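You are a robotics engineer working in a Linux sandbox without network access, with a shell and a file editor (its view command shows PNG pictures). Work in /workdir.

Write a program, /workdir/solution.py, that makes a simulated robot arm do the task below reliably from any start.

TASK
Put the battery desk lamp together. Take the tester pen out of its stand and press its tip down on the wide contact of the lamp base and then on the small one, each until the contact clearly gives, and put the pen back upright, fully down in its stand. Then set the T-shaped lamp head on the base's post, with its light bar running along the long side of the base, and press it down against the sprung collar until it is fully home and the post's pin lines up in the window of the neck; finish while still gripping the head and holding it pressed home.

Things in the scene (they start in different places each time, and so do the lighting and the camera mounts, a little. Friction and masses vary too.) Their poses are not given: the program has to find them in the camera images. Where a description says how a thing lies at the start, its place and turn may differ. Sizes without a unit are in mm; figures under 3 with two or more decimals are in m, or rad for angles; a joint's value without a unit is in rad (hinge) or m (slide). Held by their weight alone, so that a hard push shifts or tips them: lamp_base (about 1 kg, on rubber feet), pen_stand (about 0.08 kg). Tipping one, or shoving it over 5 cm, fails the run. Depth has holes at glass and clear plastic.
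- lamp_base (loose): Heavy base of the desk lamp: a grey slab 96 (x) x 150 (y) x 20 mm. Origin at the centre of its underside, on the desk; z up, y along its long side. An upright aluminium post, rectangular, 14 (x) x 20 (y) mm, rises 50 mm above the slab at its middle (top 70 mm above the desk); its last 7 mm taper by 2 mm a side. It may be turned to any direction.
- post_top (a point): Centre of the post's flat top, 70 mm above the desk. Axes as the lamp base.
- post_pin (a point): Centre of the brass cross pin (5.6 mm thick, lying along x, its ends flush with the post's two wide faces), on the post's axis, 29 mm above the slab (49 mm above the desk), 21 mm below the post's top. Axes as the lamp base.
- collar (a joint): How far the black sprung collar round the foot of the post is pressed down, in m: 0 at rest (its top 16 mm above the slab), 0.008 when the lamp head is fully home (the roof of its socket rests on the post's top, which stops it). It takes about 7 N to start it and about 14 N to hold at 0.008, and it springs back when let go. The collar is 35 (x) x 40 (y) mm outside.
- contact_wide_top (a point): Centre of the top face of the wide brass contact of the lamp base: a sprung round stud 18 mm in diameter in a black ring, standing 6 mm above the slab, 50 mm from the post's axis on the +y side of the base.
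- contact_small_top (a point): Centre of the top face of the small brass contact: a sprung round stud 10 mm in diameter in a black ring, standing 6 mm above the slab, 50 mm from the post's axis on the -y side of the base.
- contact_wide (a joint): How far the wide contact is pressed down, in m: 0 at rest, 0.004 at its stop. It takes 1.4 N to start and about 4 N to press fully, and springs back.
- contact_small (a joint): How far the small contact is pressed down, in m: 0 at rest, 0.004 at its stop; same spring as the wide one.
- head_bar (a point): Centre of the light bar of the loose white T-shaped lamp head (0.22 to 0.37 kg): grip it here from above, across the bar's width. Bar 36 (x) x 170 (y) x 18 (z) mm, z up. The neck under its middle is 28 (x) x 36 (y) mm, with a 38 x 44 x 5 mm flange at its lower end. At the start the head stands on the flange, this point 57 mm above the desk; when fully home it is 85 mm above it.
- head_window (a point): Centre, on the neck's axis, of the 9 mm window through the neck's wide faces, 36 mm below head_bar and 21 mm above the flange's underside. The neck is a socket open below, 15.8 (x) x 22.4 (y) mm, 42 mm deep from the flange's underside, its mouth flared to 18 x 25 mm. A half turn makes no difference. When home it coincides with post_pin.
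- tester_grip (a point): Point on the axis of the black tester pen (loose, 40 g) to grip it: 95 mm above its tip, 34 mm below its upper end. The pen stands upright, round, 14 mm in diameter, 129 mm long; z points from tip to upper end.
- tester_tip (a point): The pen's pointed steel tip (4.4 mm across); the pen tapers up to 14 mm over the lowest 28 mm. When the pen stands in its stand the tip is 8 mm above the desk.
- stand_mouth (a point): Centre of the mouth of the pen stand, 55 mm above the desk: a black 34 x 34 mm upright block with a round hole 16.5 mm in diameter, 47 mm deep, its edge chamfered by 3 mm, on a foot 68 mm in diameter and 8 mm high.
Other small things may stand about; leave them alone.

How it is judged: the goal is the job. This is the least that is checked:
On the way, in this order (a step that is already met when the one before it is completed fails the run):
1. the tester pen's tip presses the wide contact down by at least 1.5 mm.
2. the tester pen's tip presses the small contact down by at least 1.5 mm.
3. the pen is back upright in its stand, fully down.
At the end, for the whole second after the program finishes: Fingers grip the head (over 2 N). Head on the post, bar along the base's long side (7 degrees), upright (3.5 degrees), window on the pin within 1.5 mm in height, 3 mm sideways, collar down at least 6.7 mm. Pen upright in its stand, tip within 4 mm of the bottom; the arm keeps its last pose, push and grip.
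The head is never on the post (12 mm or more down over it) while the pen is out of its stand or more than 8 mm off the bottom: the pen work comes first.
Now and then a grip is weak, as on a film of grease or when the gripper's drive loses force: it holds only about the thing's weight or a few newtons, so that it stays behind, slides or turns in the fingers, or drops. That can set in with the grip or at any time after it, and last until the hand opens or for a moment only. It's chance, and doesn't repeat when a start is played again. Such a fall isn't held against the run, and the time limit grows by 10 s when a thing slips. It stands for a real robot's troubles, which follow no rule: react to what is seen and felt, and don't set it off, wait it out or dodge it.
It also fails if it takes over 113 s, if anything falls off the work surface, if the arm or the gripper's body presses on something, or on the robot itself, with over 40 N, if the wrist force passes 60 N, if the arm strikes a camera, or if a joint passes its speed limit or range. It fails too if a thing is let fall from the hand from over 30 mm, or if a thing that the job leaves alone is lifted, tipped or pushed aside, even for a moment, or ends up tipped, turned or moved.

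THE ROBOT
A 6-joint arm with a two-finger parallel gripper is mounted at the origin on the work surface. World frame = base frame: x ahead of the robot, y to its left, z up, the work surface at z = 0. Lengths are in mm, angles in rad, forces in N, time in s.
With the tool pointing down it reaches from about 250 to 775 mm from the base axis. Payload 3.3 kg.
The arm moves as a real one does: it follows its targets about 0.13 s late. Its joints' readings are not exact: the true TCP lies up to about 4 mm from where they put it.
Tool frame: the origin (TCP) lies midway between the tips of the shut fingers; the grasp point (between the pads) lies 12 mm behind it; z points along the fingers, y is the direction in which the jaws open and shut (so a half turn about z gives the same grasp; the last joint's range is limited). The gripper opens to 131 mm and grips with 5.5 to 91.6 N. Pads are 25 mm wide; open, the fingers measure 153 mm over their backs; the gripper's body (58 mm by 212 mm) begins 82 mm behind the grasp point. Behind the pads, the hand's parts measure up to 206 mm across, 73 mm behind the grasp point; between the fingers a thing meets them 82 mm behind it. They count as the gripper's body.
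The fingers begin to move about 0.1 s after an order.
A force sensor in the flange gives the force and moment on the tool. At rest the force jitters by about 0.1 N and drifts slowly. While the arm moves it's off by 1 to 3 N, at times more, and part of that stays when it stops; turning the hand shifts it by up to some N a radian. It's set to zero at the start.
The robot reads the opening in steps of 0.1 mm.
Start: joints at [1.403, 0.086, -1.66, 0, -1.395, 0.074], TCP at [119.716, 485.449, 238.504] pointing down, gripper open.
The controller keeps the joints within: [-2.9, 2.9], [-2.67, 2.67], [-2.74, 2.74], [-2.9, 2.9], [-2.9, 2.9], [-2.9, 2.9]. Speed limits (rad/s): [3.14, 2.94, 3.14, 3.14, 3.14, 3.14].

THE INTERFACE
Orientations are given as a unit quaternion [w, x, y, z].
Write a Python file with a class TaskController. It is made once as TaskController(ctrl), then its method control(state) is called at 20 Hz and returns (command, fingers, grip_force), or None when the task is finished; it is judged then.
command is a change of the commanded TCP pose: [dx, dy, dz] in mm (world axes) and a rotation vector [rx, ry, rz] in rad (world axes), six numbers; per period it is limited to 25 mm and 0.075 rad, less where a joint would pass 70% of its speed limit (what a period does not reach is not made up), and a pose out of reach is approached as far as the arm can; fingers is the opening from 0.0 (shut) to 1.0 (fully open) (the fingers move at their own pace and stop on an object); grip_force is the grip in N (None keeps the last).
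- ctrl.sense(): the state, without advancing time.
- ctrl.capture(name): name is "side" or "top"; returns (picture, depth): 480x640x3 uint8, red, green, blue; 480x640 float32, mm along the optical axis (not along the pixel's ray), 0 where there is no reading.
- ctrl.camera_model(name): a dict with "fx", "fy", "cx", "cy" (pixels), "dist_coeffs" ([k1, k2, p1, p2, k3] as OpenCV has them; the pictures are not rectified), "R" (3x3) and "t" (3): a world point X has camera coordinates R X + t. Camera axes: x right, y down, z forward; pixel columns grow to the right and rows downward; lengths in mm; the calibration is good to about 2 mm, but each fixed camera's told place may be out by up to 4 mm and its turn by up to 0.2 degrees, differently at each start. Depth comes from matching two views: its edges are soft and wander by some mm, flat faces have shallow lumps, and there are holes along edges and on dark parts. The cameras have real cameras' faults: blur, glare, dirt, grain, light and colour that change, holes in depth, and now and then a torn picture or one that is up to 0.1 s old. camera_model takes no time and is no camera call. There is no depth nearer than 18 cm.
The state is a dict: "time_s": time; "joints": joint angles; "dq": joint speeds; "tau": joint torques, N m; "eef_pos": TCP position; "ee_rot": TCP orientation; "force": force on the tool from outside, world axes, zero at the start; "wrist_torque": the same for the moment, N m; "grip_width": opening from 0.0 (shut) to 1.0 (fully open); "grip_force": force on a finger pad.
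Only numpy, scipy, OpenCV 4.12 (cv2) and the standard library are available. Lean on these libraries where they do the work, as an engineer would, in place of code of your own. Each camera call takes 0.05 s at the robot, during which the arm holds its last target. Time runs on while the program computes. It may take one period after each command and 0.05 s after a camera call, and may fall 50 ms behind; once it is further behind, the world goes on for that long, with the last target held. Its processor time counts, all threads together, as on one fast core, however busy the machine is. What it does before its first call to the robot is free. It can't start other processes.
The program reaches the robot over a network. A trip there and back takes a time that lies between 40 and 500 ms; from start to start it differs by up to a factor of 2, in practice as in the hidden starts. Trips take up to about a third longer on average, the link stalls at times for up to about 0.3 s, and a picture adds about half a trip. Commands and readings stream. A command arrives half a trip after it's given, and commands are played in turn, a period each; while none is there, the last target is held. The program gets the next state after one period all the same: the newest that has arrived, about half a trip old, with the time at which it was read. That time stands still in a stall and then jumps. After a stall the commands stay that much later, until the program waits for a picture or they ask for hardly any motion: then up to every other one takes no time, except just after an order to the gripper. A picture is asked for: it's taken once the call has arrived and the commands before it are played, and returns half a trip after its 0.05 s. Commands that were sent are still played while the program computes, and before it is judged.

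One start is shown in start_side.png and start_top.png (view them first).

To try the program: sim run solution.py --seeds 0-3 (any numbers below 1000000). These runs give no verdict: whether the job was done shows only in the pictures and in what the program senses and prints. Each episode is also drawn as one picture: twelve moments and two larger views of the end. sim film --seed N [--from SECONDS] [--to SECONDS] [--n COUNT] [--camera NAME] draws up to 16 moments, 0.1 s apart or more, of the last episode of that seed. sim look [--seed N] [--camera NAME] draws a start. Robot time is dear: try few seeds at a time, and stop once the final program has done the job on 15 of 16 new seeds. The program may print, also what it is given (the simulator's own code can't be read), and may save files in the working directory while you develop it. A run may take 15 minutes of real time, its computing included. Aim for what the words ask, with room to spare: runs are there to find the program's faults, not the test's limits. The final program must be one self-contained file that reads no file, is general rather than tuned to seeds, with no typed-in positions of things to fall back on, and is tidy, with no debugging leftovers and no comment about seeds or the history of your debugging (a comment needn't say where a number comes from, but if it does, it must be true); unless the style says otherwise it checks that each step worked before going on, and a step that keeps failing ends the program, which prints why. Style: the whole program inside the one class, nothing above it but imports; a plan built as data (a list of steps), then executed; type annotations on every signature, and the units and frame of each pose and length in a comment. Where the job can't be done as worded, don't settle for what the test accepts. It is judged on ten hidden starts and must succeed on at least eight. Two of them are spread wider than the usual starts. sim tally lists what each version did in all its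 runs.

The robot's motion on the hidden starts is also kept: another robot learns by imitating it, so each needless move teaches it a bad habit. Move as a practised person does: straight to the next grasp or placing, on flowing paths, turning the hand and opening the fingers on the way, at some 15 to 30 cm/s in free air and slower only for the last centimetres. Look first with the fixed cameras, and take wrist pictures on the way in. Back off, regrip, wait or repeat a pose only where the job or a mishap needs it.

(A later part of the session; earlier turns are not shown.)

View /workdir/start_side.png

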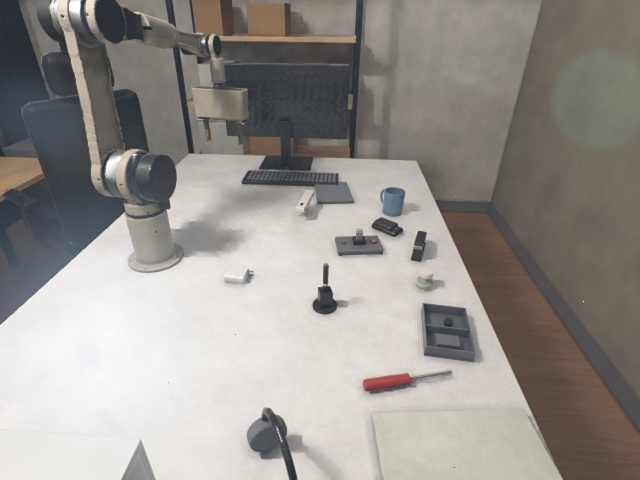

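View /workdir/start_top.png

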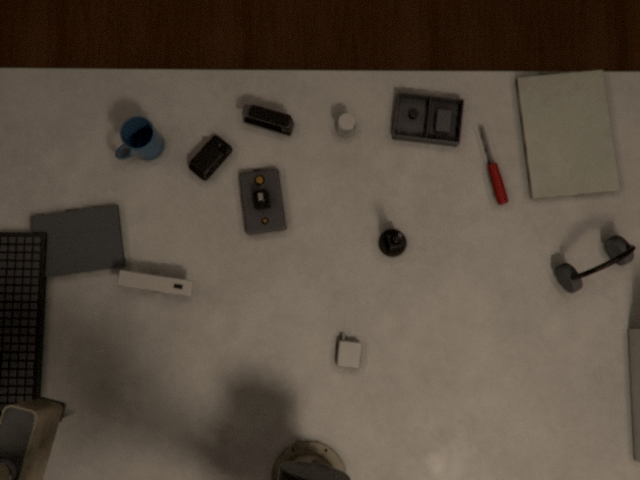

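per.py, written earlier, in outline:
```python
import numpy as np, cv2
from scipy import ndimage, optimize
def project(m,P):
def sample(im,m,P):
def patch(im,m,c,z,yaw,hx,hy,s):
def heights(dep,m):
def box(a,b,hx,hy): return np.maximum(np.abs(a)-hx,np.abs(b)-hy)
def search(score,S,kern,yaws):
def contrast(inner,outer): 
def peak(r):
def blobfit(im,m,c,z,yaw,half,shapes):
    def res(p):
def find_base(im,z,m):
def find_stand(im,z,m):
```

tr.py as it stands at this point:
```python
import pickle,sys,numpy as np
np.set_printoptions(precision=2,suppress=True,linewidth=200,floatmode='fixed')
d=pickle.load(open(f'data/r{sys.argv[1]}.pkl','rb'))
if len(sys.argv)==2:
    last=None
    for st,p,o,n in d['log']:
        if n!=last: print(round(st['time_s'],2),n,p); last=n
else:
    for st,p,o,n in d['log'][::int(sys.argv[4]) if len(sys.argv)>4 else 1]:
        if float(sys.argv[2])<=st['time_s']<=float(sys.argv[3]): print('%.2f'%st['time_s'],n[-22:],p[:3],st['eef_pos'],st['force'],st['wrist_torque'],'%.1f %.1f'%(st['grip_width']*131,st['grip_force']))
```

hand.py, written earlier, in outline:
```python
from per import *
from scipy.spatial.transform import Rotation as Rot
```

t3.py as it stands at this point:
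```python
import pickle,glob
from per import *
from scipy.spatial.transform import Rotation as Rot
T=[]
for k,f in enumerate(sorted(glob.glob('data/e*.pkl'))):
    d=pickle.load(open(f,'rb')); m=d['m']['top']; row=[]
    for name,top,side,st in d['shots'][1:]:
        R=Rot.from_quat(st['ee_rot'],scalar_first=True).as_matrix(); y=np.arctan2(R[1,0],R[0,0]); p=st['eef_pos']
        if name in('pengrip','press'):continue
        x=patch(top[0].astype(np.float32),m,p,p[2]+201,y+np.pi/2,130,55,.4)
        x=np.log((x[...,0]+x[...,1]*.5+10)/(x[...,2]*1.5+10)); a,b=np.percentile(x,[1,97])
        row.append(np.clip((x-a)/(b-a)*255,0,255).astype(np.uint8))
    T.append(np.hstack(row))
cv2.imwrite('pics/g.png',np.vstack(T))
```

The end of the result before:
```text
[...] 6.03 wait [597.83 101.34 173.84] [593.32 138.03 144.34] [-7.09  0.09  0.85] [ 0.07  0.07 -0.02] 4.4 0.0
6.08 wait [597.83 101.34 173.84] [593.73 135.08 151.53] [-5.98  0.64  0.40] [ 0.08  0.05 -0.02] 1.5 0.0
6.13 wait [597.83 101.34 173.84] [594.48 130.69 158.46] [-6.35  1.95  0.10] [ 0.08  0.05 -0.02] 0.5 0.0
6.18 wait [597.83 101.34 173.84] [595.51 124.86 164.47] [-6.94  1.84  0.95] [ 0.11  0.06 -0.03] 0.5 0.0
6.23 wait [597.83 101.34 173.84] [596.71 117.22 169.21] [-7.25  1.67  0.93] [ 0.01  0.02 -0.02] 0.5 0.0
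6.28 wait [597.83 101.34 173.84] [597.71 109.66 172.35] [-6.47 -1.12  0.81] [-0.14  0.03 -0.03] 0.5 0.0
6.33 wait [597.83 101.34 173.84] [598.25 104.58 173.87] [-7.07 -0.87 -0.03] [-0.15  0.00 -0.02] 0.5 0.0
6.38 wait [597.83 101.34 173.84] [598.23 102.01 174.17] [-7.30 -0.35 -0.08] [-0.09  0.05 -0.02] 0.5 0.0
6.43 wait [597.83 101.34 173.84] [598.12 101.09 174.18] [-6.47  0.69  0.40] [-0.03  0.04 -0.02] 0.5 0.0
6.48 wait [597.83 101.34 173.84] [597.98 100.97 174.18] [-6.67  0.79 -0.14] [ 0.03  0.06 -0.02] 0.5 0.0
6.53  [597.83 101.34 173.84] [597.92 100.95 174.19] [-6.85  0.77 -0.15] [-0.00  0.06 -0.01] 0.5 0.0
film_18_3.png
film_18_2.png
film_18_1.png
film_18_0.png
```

```bash
cd /workdir; cat > shots.py <<'E'
import pickle,sys
from per import *
rows=[]
for a in sys.argv[1:]:
    d=pickle.load(open(f'data/r{a}.pkl','rb')); row=[]
    for s in d['shots'][1:]:
        n=s['name']; r,dz=(85,90) if n=='top' else (55,-20)
        c=np.round(project(d['m'][n],s['st']['eef_pos']+[0,0,dz]))
        x=cv2.getRectSubPix(s['im'][...,::-1].copy(),(2*r,2*r),tuple(map(float,c)))
        x=np.clip(x*(255/np.percentile(x,99)),0,255).astype(np.uint8)
        x=cv2.resize(x,(480,480),interpolation=cv2.INTER_CUBIC); cv2.putText(x,'%s %.1f'%(a[-4:],s['st']['time_s']),(5,20),0,.7,(0,0,255)); rows.append(x)
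rows+=[np.zeros_like(rows[0])]*(-len(rows)%4)
cv2.imwrite('pics/s.png',np.vstack([np.hstack(rows[i:i+4]) for i in range(0,len(rows),4)]))
E
python3 shots.py 24019521400 24019521456;  python3 tr.py 24019521400 4.2 5.8;  python3 tr.py 24019521400 15.8 19.5 2
```

View /workdir/pics/s.png

View /workdir/pics/film_18_2.png

```text
4.24 take_pen>close_on [440.67 310.79  91.00] [440.51 310.81  91.83] [-2.39 -1.26 -0.12] [ 0.01 -0.01 -0.03] 39.9 0.0
4.29 take_pen>close_on [440.67 310.79  91.00] [440.75 310.95  91.69] [-2.01 -0.90  0.09] [ 0.01 -0.02 -0.03] 38.3 0.0
4.34 take_pen>close_on [440.67 310.79  91.00] [440.96 311.02  91.69] [-1.74 -1.13  0.31] [-0.01 -0.01 -0.02] 30.5 0.0
4.39 take_pen>close_on [440.67 310.79  91.00] [441.06 311.10  91.69] [-2.14 -1.31  0.42] [-0.01 -0.01 -0.03] 20.3 0.0
4.44 press_wide>carry>move [440.67 310.79  91.05] [441.10 311.13  91.69] [-1.72 -1.27  0.24] [-0.05 -0.02 -0.03] 13.4 18.0
4.49 press_wide>carry>move [440.67 310.79  91.25] [441.10 311.12  91.70] [-1.91 -0.93  0.70] [-0.04 -0.00 -0.03] 13.4 18.0
4.54 press_wide>carry>move [440.67 310.79  91.77] [441.09 311.13  91.68] [-1.98 -1.58  1.19] [-0.01 -0.01 -0.03] 13.4 18.0
4.59 press_wide>carry>move [440.67 310.79  92.83] [441.05 311.10  91.62] [-2.11 -1.13  2.57] [ 0.00 -0.01 -0.03] 13.4 18.0
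4.64 press_wide>carry>move [440.67 310.79  94.75] [441.05 311.08  91.61] [-1.91 -1.05  3.19] [ 0.01 -0.02 -0.04] 13.4 18.0
4.69 press_wide>carry>move [440.67 310.79  97.79] [441.05 311.11  91.62] [-1.68 -1.09  3.02] [-0.01 -0.02 -0.05] 13.4 18.0
4.74 press_wide>carry>move [440.67 310.79 102.02] [441.04 311.09  91.61] [-2.04 -1.17  2.71] [-0.03 -0.02 -0.02] 13.4 18.0
4.79 press_wide>carry>move [440.67 310.79 107.28] [441.03 311.11  91.61] [-1.98 -0.98  3.01] [-0.01 -0.03 -0.03] 13.4 18.0
4.84 press_wide>carry>move [440.67 310.79 113.28] [441.03 311.08  91.60] [-1.85 -0.91  2.85] [-0.00 -0.02 -0.03] 13.4 18.0
4.89 press_wide>carry>move [440.67 310.79 119.68] [441.04 311.07  91.60] [-1.92 -1.34  2.75] [-0.02 -0.03 -0.02] 13.4 18.0
4.94 press_wide>carry>move [440.70 310.74 126.20] [440.96 311.03  91.63] [-1.17 -0.57  1.63] [ 0.09 -0.12 -0.04] 13.4 18.0
4.99 press_wide>carry>move [440.88 310.44 132.84] [439.93 310.17  92.23] [-2.35 -0.98 -1.92] [ 0.06 -0.06 -0.03] 13.4 18.0
5.04 press_wide>carry>move [441.38 309.58 139.74] [438.56 309.07  94.31] [-3.65 -1.50 -2.31] [-0.02 -0.01 -0.03] 13.4 18.0
5.09 press_wide>carry>move [442.38 307.88 147.02] [438.17 308.75  98.49] [-2.20 -1.91 -2.97] [-0.01  0.01 -0.04] 13.4 18.0
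5.14 press_wide>carry>move [444.08 305.00 154.48] [438.63 309.13 104.46] [-3.00 -2.00 -1.37] [ 0.00 -0.01 -0.03] 13.4 18.0
5.18 press_wide>carry>move [446.69 300.56 161.51] [439.33 309.68 110.32] [-2.28 -1.78 -2.02] [ 0.01 -0.03 -0.04] 13.4 18.0
5.24 press_wide>carry>move [450.37 294.32 167.36] [440.21 310.39 118.99] [-1.95 -0.75 -1.21] [ 0.02 -0.03 -0.03] 13.4 18.0
5.29 press_wide>carry>move [455.13 286.24 171.49] [440.77 310.65 126.35] [-2.60 -0.17 -1.38] [ 0.03 -0.02 -0.02] 13.4 18.0
5.34 press_wide>carry>move [460.83 276.58 173.84] [441.27 310.28 133.54] [-2.59 -0.63 -0.95] [ 0.05 -0.00 -0.03] 13.4 18.0
5.39 press_wide>carry>move [467.21 265.75 174.79] [441.99 309.21 140.71] [-3.07  0.63 -1.26] [ 0.07  0.01 -0.03] 13.4 18.0
5.44 press_wide>carry>move [473.96 254.29 175.00] [443.16 307.21 147.91] [-3.32  0.03 -0.30] [ 0.07  0.02 -0.02] 13.4 18.0
5.49 press_wide>carry>move [480.81 242.66 175.00] [445.15 304.08 155.06] [-3.56  0.25 -0.51] [ 0.08  0.03 -0.04] 13.4 18.0
5.54 press_wide>carry>move [487.66 231.03 175.00] [448.11 299.48 161.70] [-4.41 -0.05  0.63] [ 0.10  0.04 -0.04] 13.4 18.0
5.59 press_wide>carry>move [494.51 219.40 175.00] [452.14 293.26 167.29] [-4.01  1.52  0.74] [ 0.10  0.02 -0.03] 13.4 18.0
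5.64 press_wide>carry>move [501.37 207.76 175.00] [457.05 285.38 171.44] [-2.75  0.98  0.17] [ 0.07  0.01 -0.02] 13.4 18.0
5.69 press_wide>carry>move [508.22 196.13 175.00] [462.66 275.99 174.08] [-1.86  0.12 -0.24] [ 0.08  0.03 -0.04] 13.4 18.0
5.74 press_wide>carry>move [515.07 184.50 175.00] [468.74 265.54 175.46] [-1.59 -1.17  0.60] [ 0.04 -0.01 -0.06] 13.4 18.0
5.79 press_wide>carry>move [521.92 172.87 175.00] [475.10 254.34 176.24] [-2.04 -0.00 -1.15] [ 0.02 -0.01 -0.05] 13.4 18.0
15.87 stow_pen>carry>move [440.67 310.79 142.00] [443.31 308.84 162.71] [-2.80  0.27  0.59] [ 0.10  0.02 -0.02] 13.4 18.0
15.96 tow_pen>feel_down>wait [440.67 310.79 142.00] [440.84 310.42 151.81] [-1.08 -0.79 -0.29] [ 0.03  0.01 -0.03] 13.4 18.0
16.07 tow_pen>feel_down>wait [440.67 310.79 142.00] [440.19 310.25 144.65] [-2.19 -0.84 -0.92] [-0.00 -0.01 -0.04] 13.4 18.0
16.17 stow_pen>feel_down [440.67 310.79 142.00] [440.59 310.61 143.12] [-2.36 -1.27 -0.48] [-0.00 -0.01 -0.05] 13.4 18.0
16.27 stow_pen>feel_down [440.67 310.79 142.00] [440.96 310.87 143.08] [-1.94 -1.40 -0.31] [ 0.01 -0.02 -0.05] 13.4 18.0
16.37 stow_pen>feel_down [440.67 310.79 138.00] [441.09 311.01 143.10] [-2.12 -1.44 -0.04] [ 0.01 -0.02 -0.02] 13.4 18.0
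16.47 stow_pen>feel_down [440.67 310.79 134.00] [441.06 310.96 142.97] [-2.18 -1.62 -0.31] [ 0.01 -0.03 -0.02] 13.4 18.0
16.57 stow_pen>feel_down [440.67 310.79 130.00] [440.87 310.99 142.58] [-2.03 -1.58  0.31] [-0.01 -0.00 -0.05] 13.4 18.0
16.67 stow_pen>feel_down [440.67 310.79 126.00] [440.93 311.28 140.32] [-2.23 -1.09 -0.67] [ 0.03 -0.03 -0.04] 13.4 18.0
16.77 stow_pen>feel_down [440.67 310.79 122.00] [440.67 311.19 136.31] [-2.70 -1.60  0.01] [ 0.00 -0.02 -0.02] 13.4 18.0
16.87 stow_pen>feel_down [440.67 310.79 118.00] [440.48 311.05 132.04] [-2.53 -2.04  0.06] [ 0.02 -0.01 -0.03] 13.4 18.0
16.96 stow_pen>feel_down [440.67 310.79 114.00] [440.49 311.09 128.40] [-2.03 -0.80 -0.23] [ 0.01 -0.03 -0.04] 13.4 18.0
17.07 stow_pen>feel_down [440.67 310.79 111.00] [440.56 311.13 124.19] [-2.00 -0.34 -0.41] [ 0.00 -0.02 -0.03] 13.4 18.0
17.17 stow_pen>feel_down [440.67 310.79 106.00] [440.70 311.05 120.30] [-3.23 -1.36 -0.01] [ 0.00 -0.03 -0.04] 13.4 18.0
17.27 stow_pen>feel_down [440.67 310.79 101.00] [440.73 311.02 116.33] [-1.95 -1.04 -0.16] [-0.01 -0.02 -0.03] 13.4 18.0
17.37 stow_pen>feel_down [440.67 310.79  96.00] [440.62 310.96 112.63] [-2.35 -0.47  0.09] [-0.04  0.03 -0.04] 13.4 18.0
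17.47 stow_pen>feel_down [440.67 310.79  94.25] [440.80 311.10 108.71] [-2.65 -1.55 -0.87] [-0.03  0.03 -0.04] 13.4 18.0
17.57 stow_pen>feel_down [440.67 310.79  92.75] [440.81 311.07 103.89] [-1.87 -1.02 -0.12] [ 0.01 -0.01 -0.04] 13.4 18.0
17.67 stow_pen>feel_down [440.67 310.79  91.25] [440.69 310.99  98.87] [-2.75 -1.21 -0.64] [ 0.00 -0.02 -0.02] 13.4 18.0
17.76 stow_pen>feel_down [440.67 310.79  90.55] [440.44 310.81  95.62] [-2.29 -1.36 -0.87] [ 0.00 -0.01 -0.03] 13.4 18.0
17.87 stow_pen>feel_down [440.67 310.79  90.25] [440.64 310.97  93.80] [-2.09 -0.96 -0.04] [ 0.01 -0.02 -0.03] 13.4 18.0
17.97 stow_pen>feel_down [440.67 310.79  89.95] [440.82 311.12  92.59] [-2.20 -1.32 -0.26] [ 0.00  0.01 -0.03] 13.4 18.0
18.07 stow_pen>feel_down [440.67 310.79  90.71] [440.81 311.09  91.55] [-2.31 -1.32  4.91] [-0.00  0.03 -0.01] 13.4 18.0
18.17 stow_pen>release [440.67 310.79  90.71] [441.08 311.09  91.51] [-3.03 -1.53  5.91] [-0.07  0.19 -0.03] 13.4 18.0
18.27 stow_pen>release [440.67 310.79  90.71] [441.15 311.15  91.50] [-3.87 -1.76  6.38] [-0.19  0.31 -0.02] 13.4 18.0
18.37 stow_pen>release [440.67 310.79  90.71] [441.17 311.15  91.49] [-3.43 -1.91  6.68] [-0.21  0.32 -0.02] 13.4 18.0
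18.47 take_head>move [440.67 310.79  90.96] [441.06 311.07  91.32] [-2.21 -0.93  0.82] [ 0.01 -0.01 -0.04] 23.0 0.0
18.57 take_head>move [440.67 310.79  92.53] [440.90 310.94  91.07] [-2.18 -0.86  0.15] [ 0.01 -0.02 -0.03] 40.9 0.0
18.67 take_head>move [440.67 310.79  97.50] [440.89 310.93  91.04] [-2.17 -0.70  0.33] [ 0.00 -0.02 -0.03] 44.5 0.0
18.77 take_head>move [440.67 310.79 106.99] [440.89 310.92  91.06] [-1.97 -1.17  0.36] [ 0.00  0.00 -0.03] 54.4 0.0
18.87 take_head>move [440.67 310.79 119.38] [440.88 310.93  91.04] [-2.19 -0.88  0.46] [ 0.00  0.00 -0.03] 67.8 0.0
18.97 take_head>move [440.79 310.05 132.02] [439.43 309.75  91.47] [-2.16 -0.49 -1.46] [ 0.00 -0.01 -0.02] 69.8 0.0
19.07 take_head>move [441.88 303.41 141.78] [438.28 308.83  98.02] [-3.45 -1.65 -1.66] [-0.00  0.00 -0.03] 70.0 0.0
19.17 take_head>move [444.73 285.93 146.26] [439.73 309.98 111.30] [-2.61 -0.89  0.15] [ 0.02 -0.02 -0.03] 70.0 0.0
19.27 take_head>move [448.84 260.81 147.00] [440.72 310.79 125.77] [-2.11 -2.11  0.29] [ 0.03 -0.03 -0.02] 70.0 0.0
19.37 take_head>move [453.20 234.16 147.00] [441.05 308.48 137.56] [-2.59  0.75  0.25] [ 0.15  0.02 -0.03] 70.0 0.0
19.47 take_head>move [457.56 207.52 147.00] [444.97 297.91 146.50] [-2.00  0.66  1.54] [ 0.16 -0.03 -0.03] 70.0 0.0
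```

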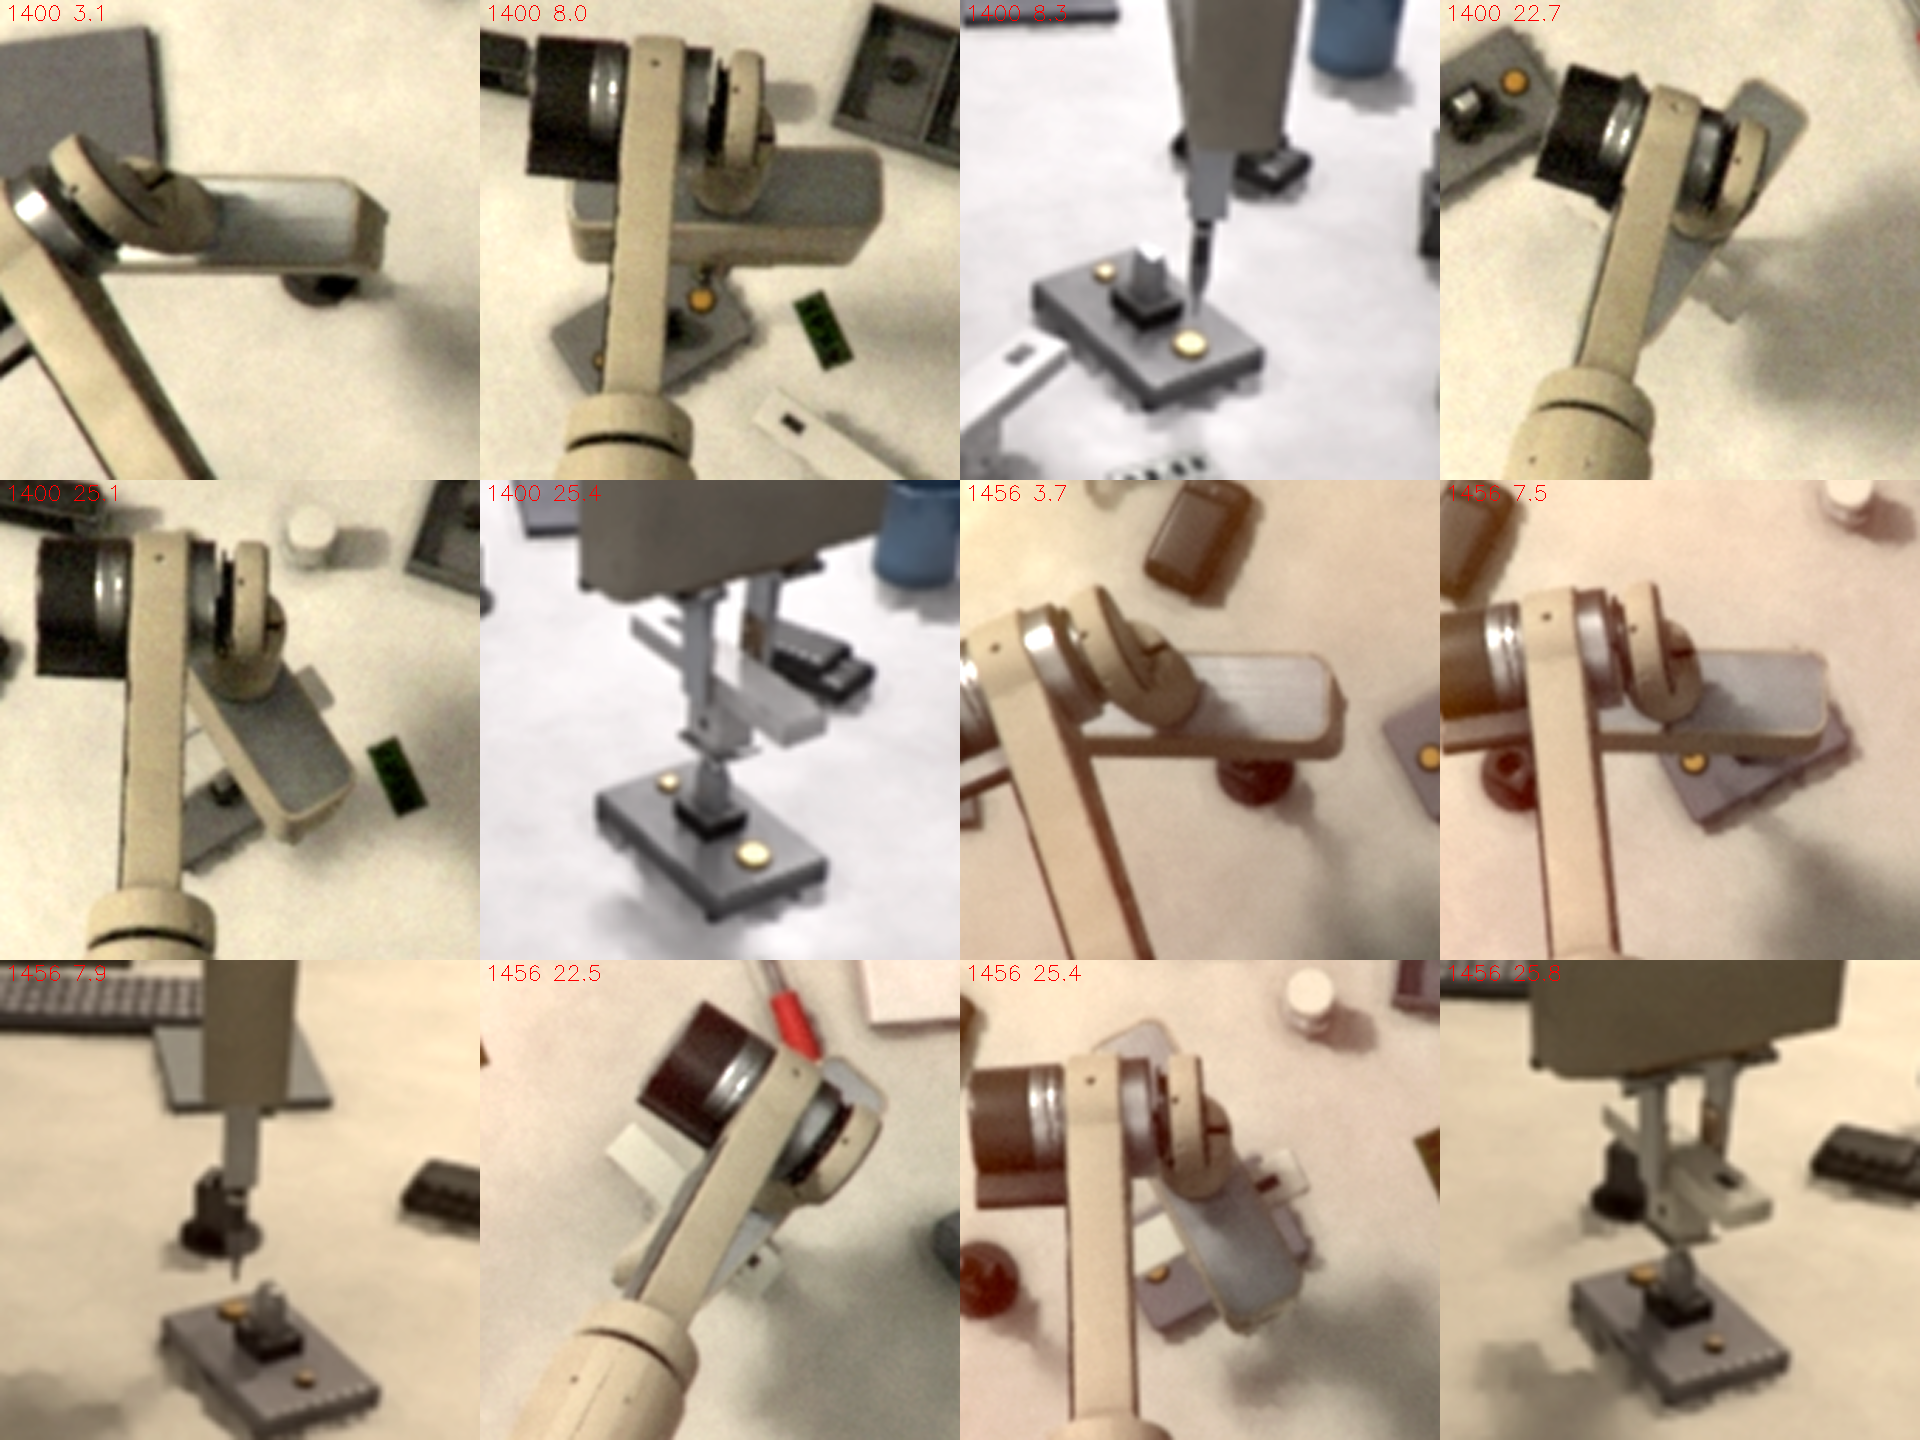

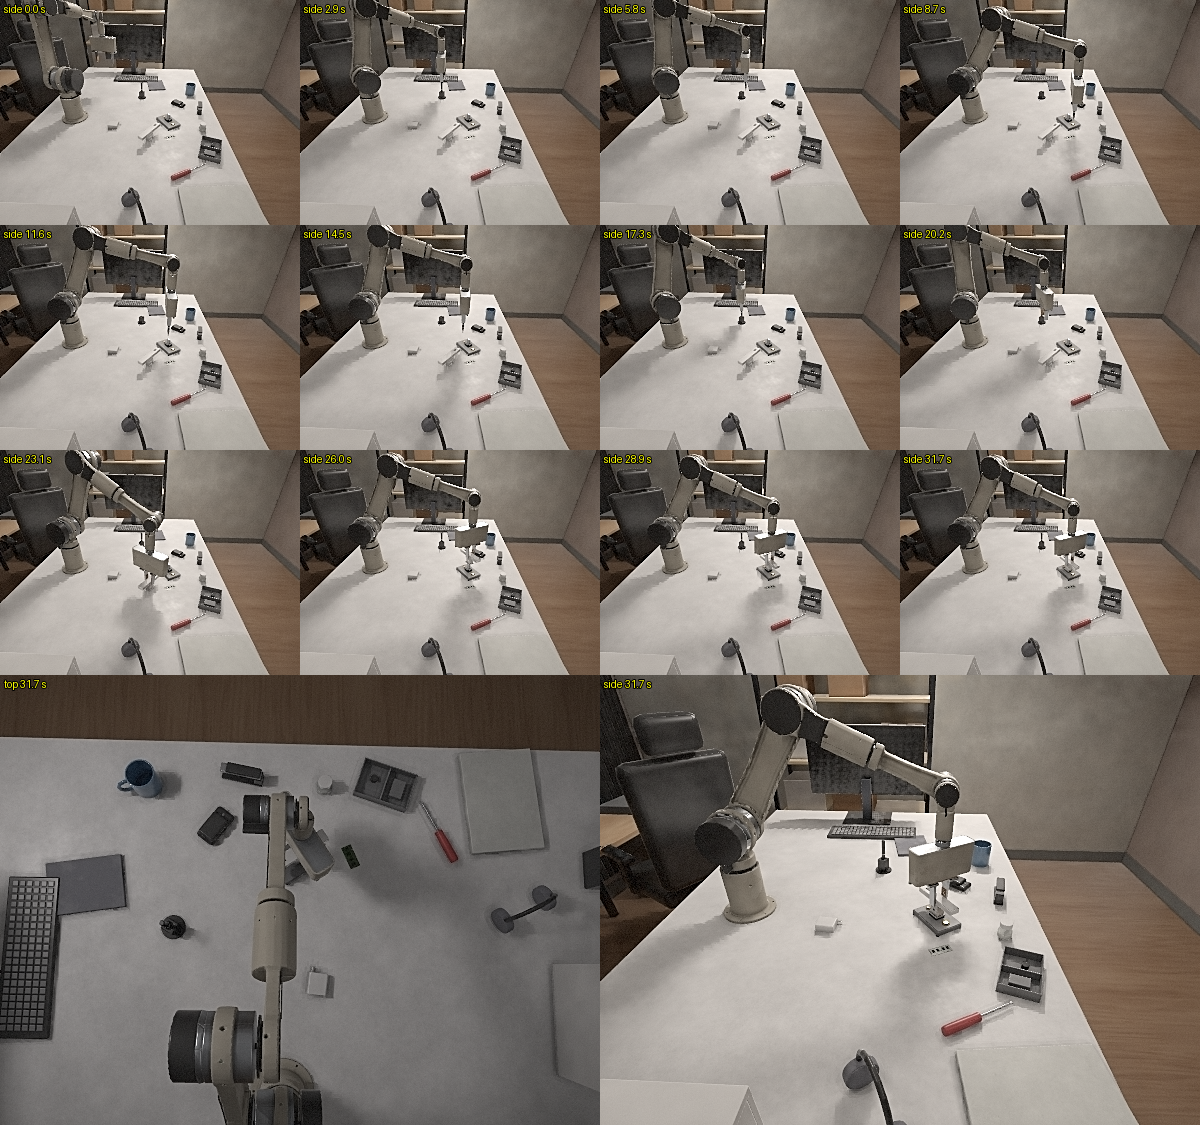

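```bash
cd /workdir; cat > t6.py <<'E'
from hand import *
import pickle,sys
np.set_printoptions(precision=2,suppress=True,linewidth=200)
T=[]
for a in sys.argv[1:]:
    d=pickle.load(open(f'data/r{a}.pkl','rb')); m=d['m']['top']
    for s in d['shots'][1:]:
        if s['name']!='top':continue
        st=s['st'];R=Rot.from_quat(st['ee_rot'],scalar_first=True).as_matrix(); y=np.arctan2(R[1,0],R[0,0]); p=st['eef_pos']
        o,q=hand(s['im'].astype(np.float32),s['dep'],m,p,y,W=25.3,L=101.8)
        print(a[-4:],p,round(y,2),o,*q[0],'|',*q[1])
        x=patch(s['im'].astype(np.float32),m,p[:2]+o,p[2]+201,y+np.pi/2,125,45,.4)
        x=np.log((x[...,0]+x[...,1]*.5+10)/(x[...,2]*1.5+10).clip(1)); lo,hi=np.nanpercentile(x,[1,90])
        x=cv2.cvtColor(np.clip((x-lo)/(hi-lo)*255,0,255).astype(np.uint8),cv2.COLOR_GRAY2BGR)
        cv2.rectangle(x,(int(19.7/.4),int(23.2/.4)),(int(70.3/.4),int(226.8/.4)),(0,0,255)); T.append(x)
T+=[T[0]*0]*(-len(T)%8)
cv2.imwrite('pics/g.png',np.vstack([np.hstack(T[i:i+8]) for i in range(0,len(T),8)]))
E
python3 t6.py 24019521400 24019521456 24019628972 24019521275
```

View /workdir/pics/g.png

```text
1400 [442.63 314.78 155.84] 0.0 [2.5 3.5] [3.5 2. ] [95 95] [0.67 0.87] | [3.5 1. ] [55  0] [0.87 0.  ]
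1400 [670.94 -79.   132.27] 0.0 [4.5 5. ] [6.5 4.5] [117  95] [0.64 0.64] | [4.5 5. ] [55 21] [0.63 0.88]
1400 [ 524.67 -199.47   44.04] 0.95 [2.34 3.24] [6.5 3.5] [190  42] [0.31 0.66] | [ 0.  -2.5] [55  0] [0.68 0.  ]
1400 [644.09 -39.9  129.22] 2.15 [3.48 1.08] [-0.5 -1. ] [95 95] [0.55 0.89] | [-6.  -3.5] [ 0 55] [0.   0.72]
1456 [542.51 210.15 156.2 ] 0.0 [-1.5  1. ] [-3.  -1.5] [105  95] [0.73 0.86] | [ 1.  -1.5] [55  0] [0.84 0.  ]
1456 [553.57  58.61 131.84] 0.0 [-0.5  1. ] [ 1. -1.] [96 95] [0.76 0.82] | [ 1.  -1.5] [55  0] [0.8 0. ]
1456 [ 495.24 -372.74   44.05] 0.82 [0. 0.] [ 0.  -2.5] [84  0] [0.56 0.  ] | [ 0.  -2.5] [55  0] [0.85 0.  ]
1456 [575.37  14.94 128.89] 2.08 [0.44 0.24] [ 2.  -0.5] [139  95] [0.46 0.86] | [ 0. -1.] [55 55] [0.89 0.82]
8972 [510.83 293.67 156.24] 0.0 [2.5 2.5] [2.5 2.5] [135  95] [0.88 0.82] | [2.5 0. ] [55  0] [0.85 0.  ]
8972 [554.96 -99.41 132.06] 0.0 [3.  4.5] [3. 3.] [105  95] [0.85 0.8 ] | [4.5 4. ] [55  3] [0.87 0.1 ]
8972 [ 453.58 -230.41   44.02] 0.92 [3.42 3.69] [5. 5.] [173  47] [0.74 0.78] | [-0.5 -3. ] [55  0] [0.82 0.  ]
8972 [547.86 -51.86 128.96] 1.67 [2.23 2.74] [3.5 2. ] [188  98] [0.64 0.7 ] | [-2. -3.] [55 55] [0.83 0.85]
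8972 [551.   -50.68  64.76] 1.67 [3.17 3.34] [3.5 2. ] [186 115] [0.68 0.62] | [-3. -4.] [55 55] [0.79 0.84]
1275 [586.75 150.15 156.41] 0.0 [-5.51  8.49] [-5. -6.] [106  95] [0.83 0.78] | [8.5 6. ] [55  0] [0.82 0.  ]
1275 [597.82 100.91 174.18] -0.0 [-4.49 10.  ] [-3.5 -5. ] [99 95] [0.81 0.79] | [10.   7.5] [55  0] [0.81 0.  ]
```

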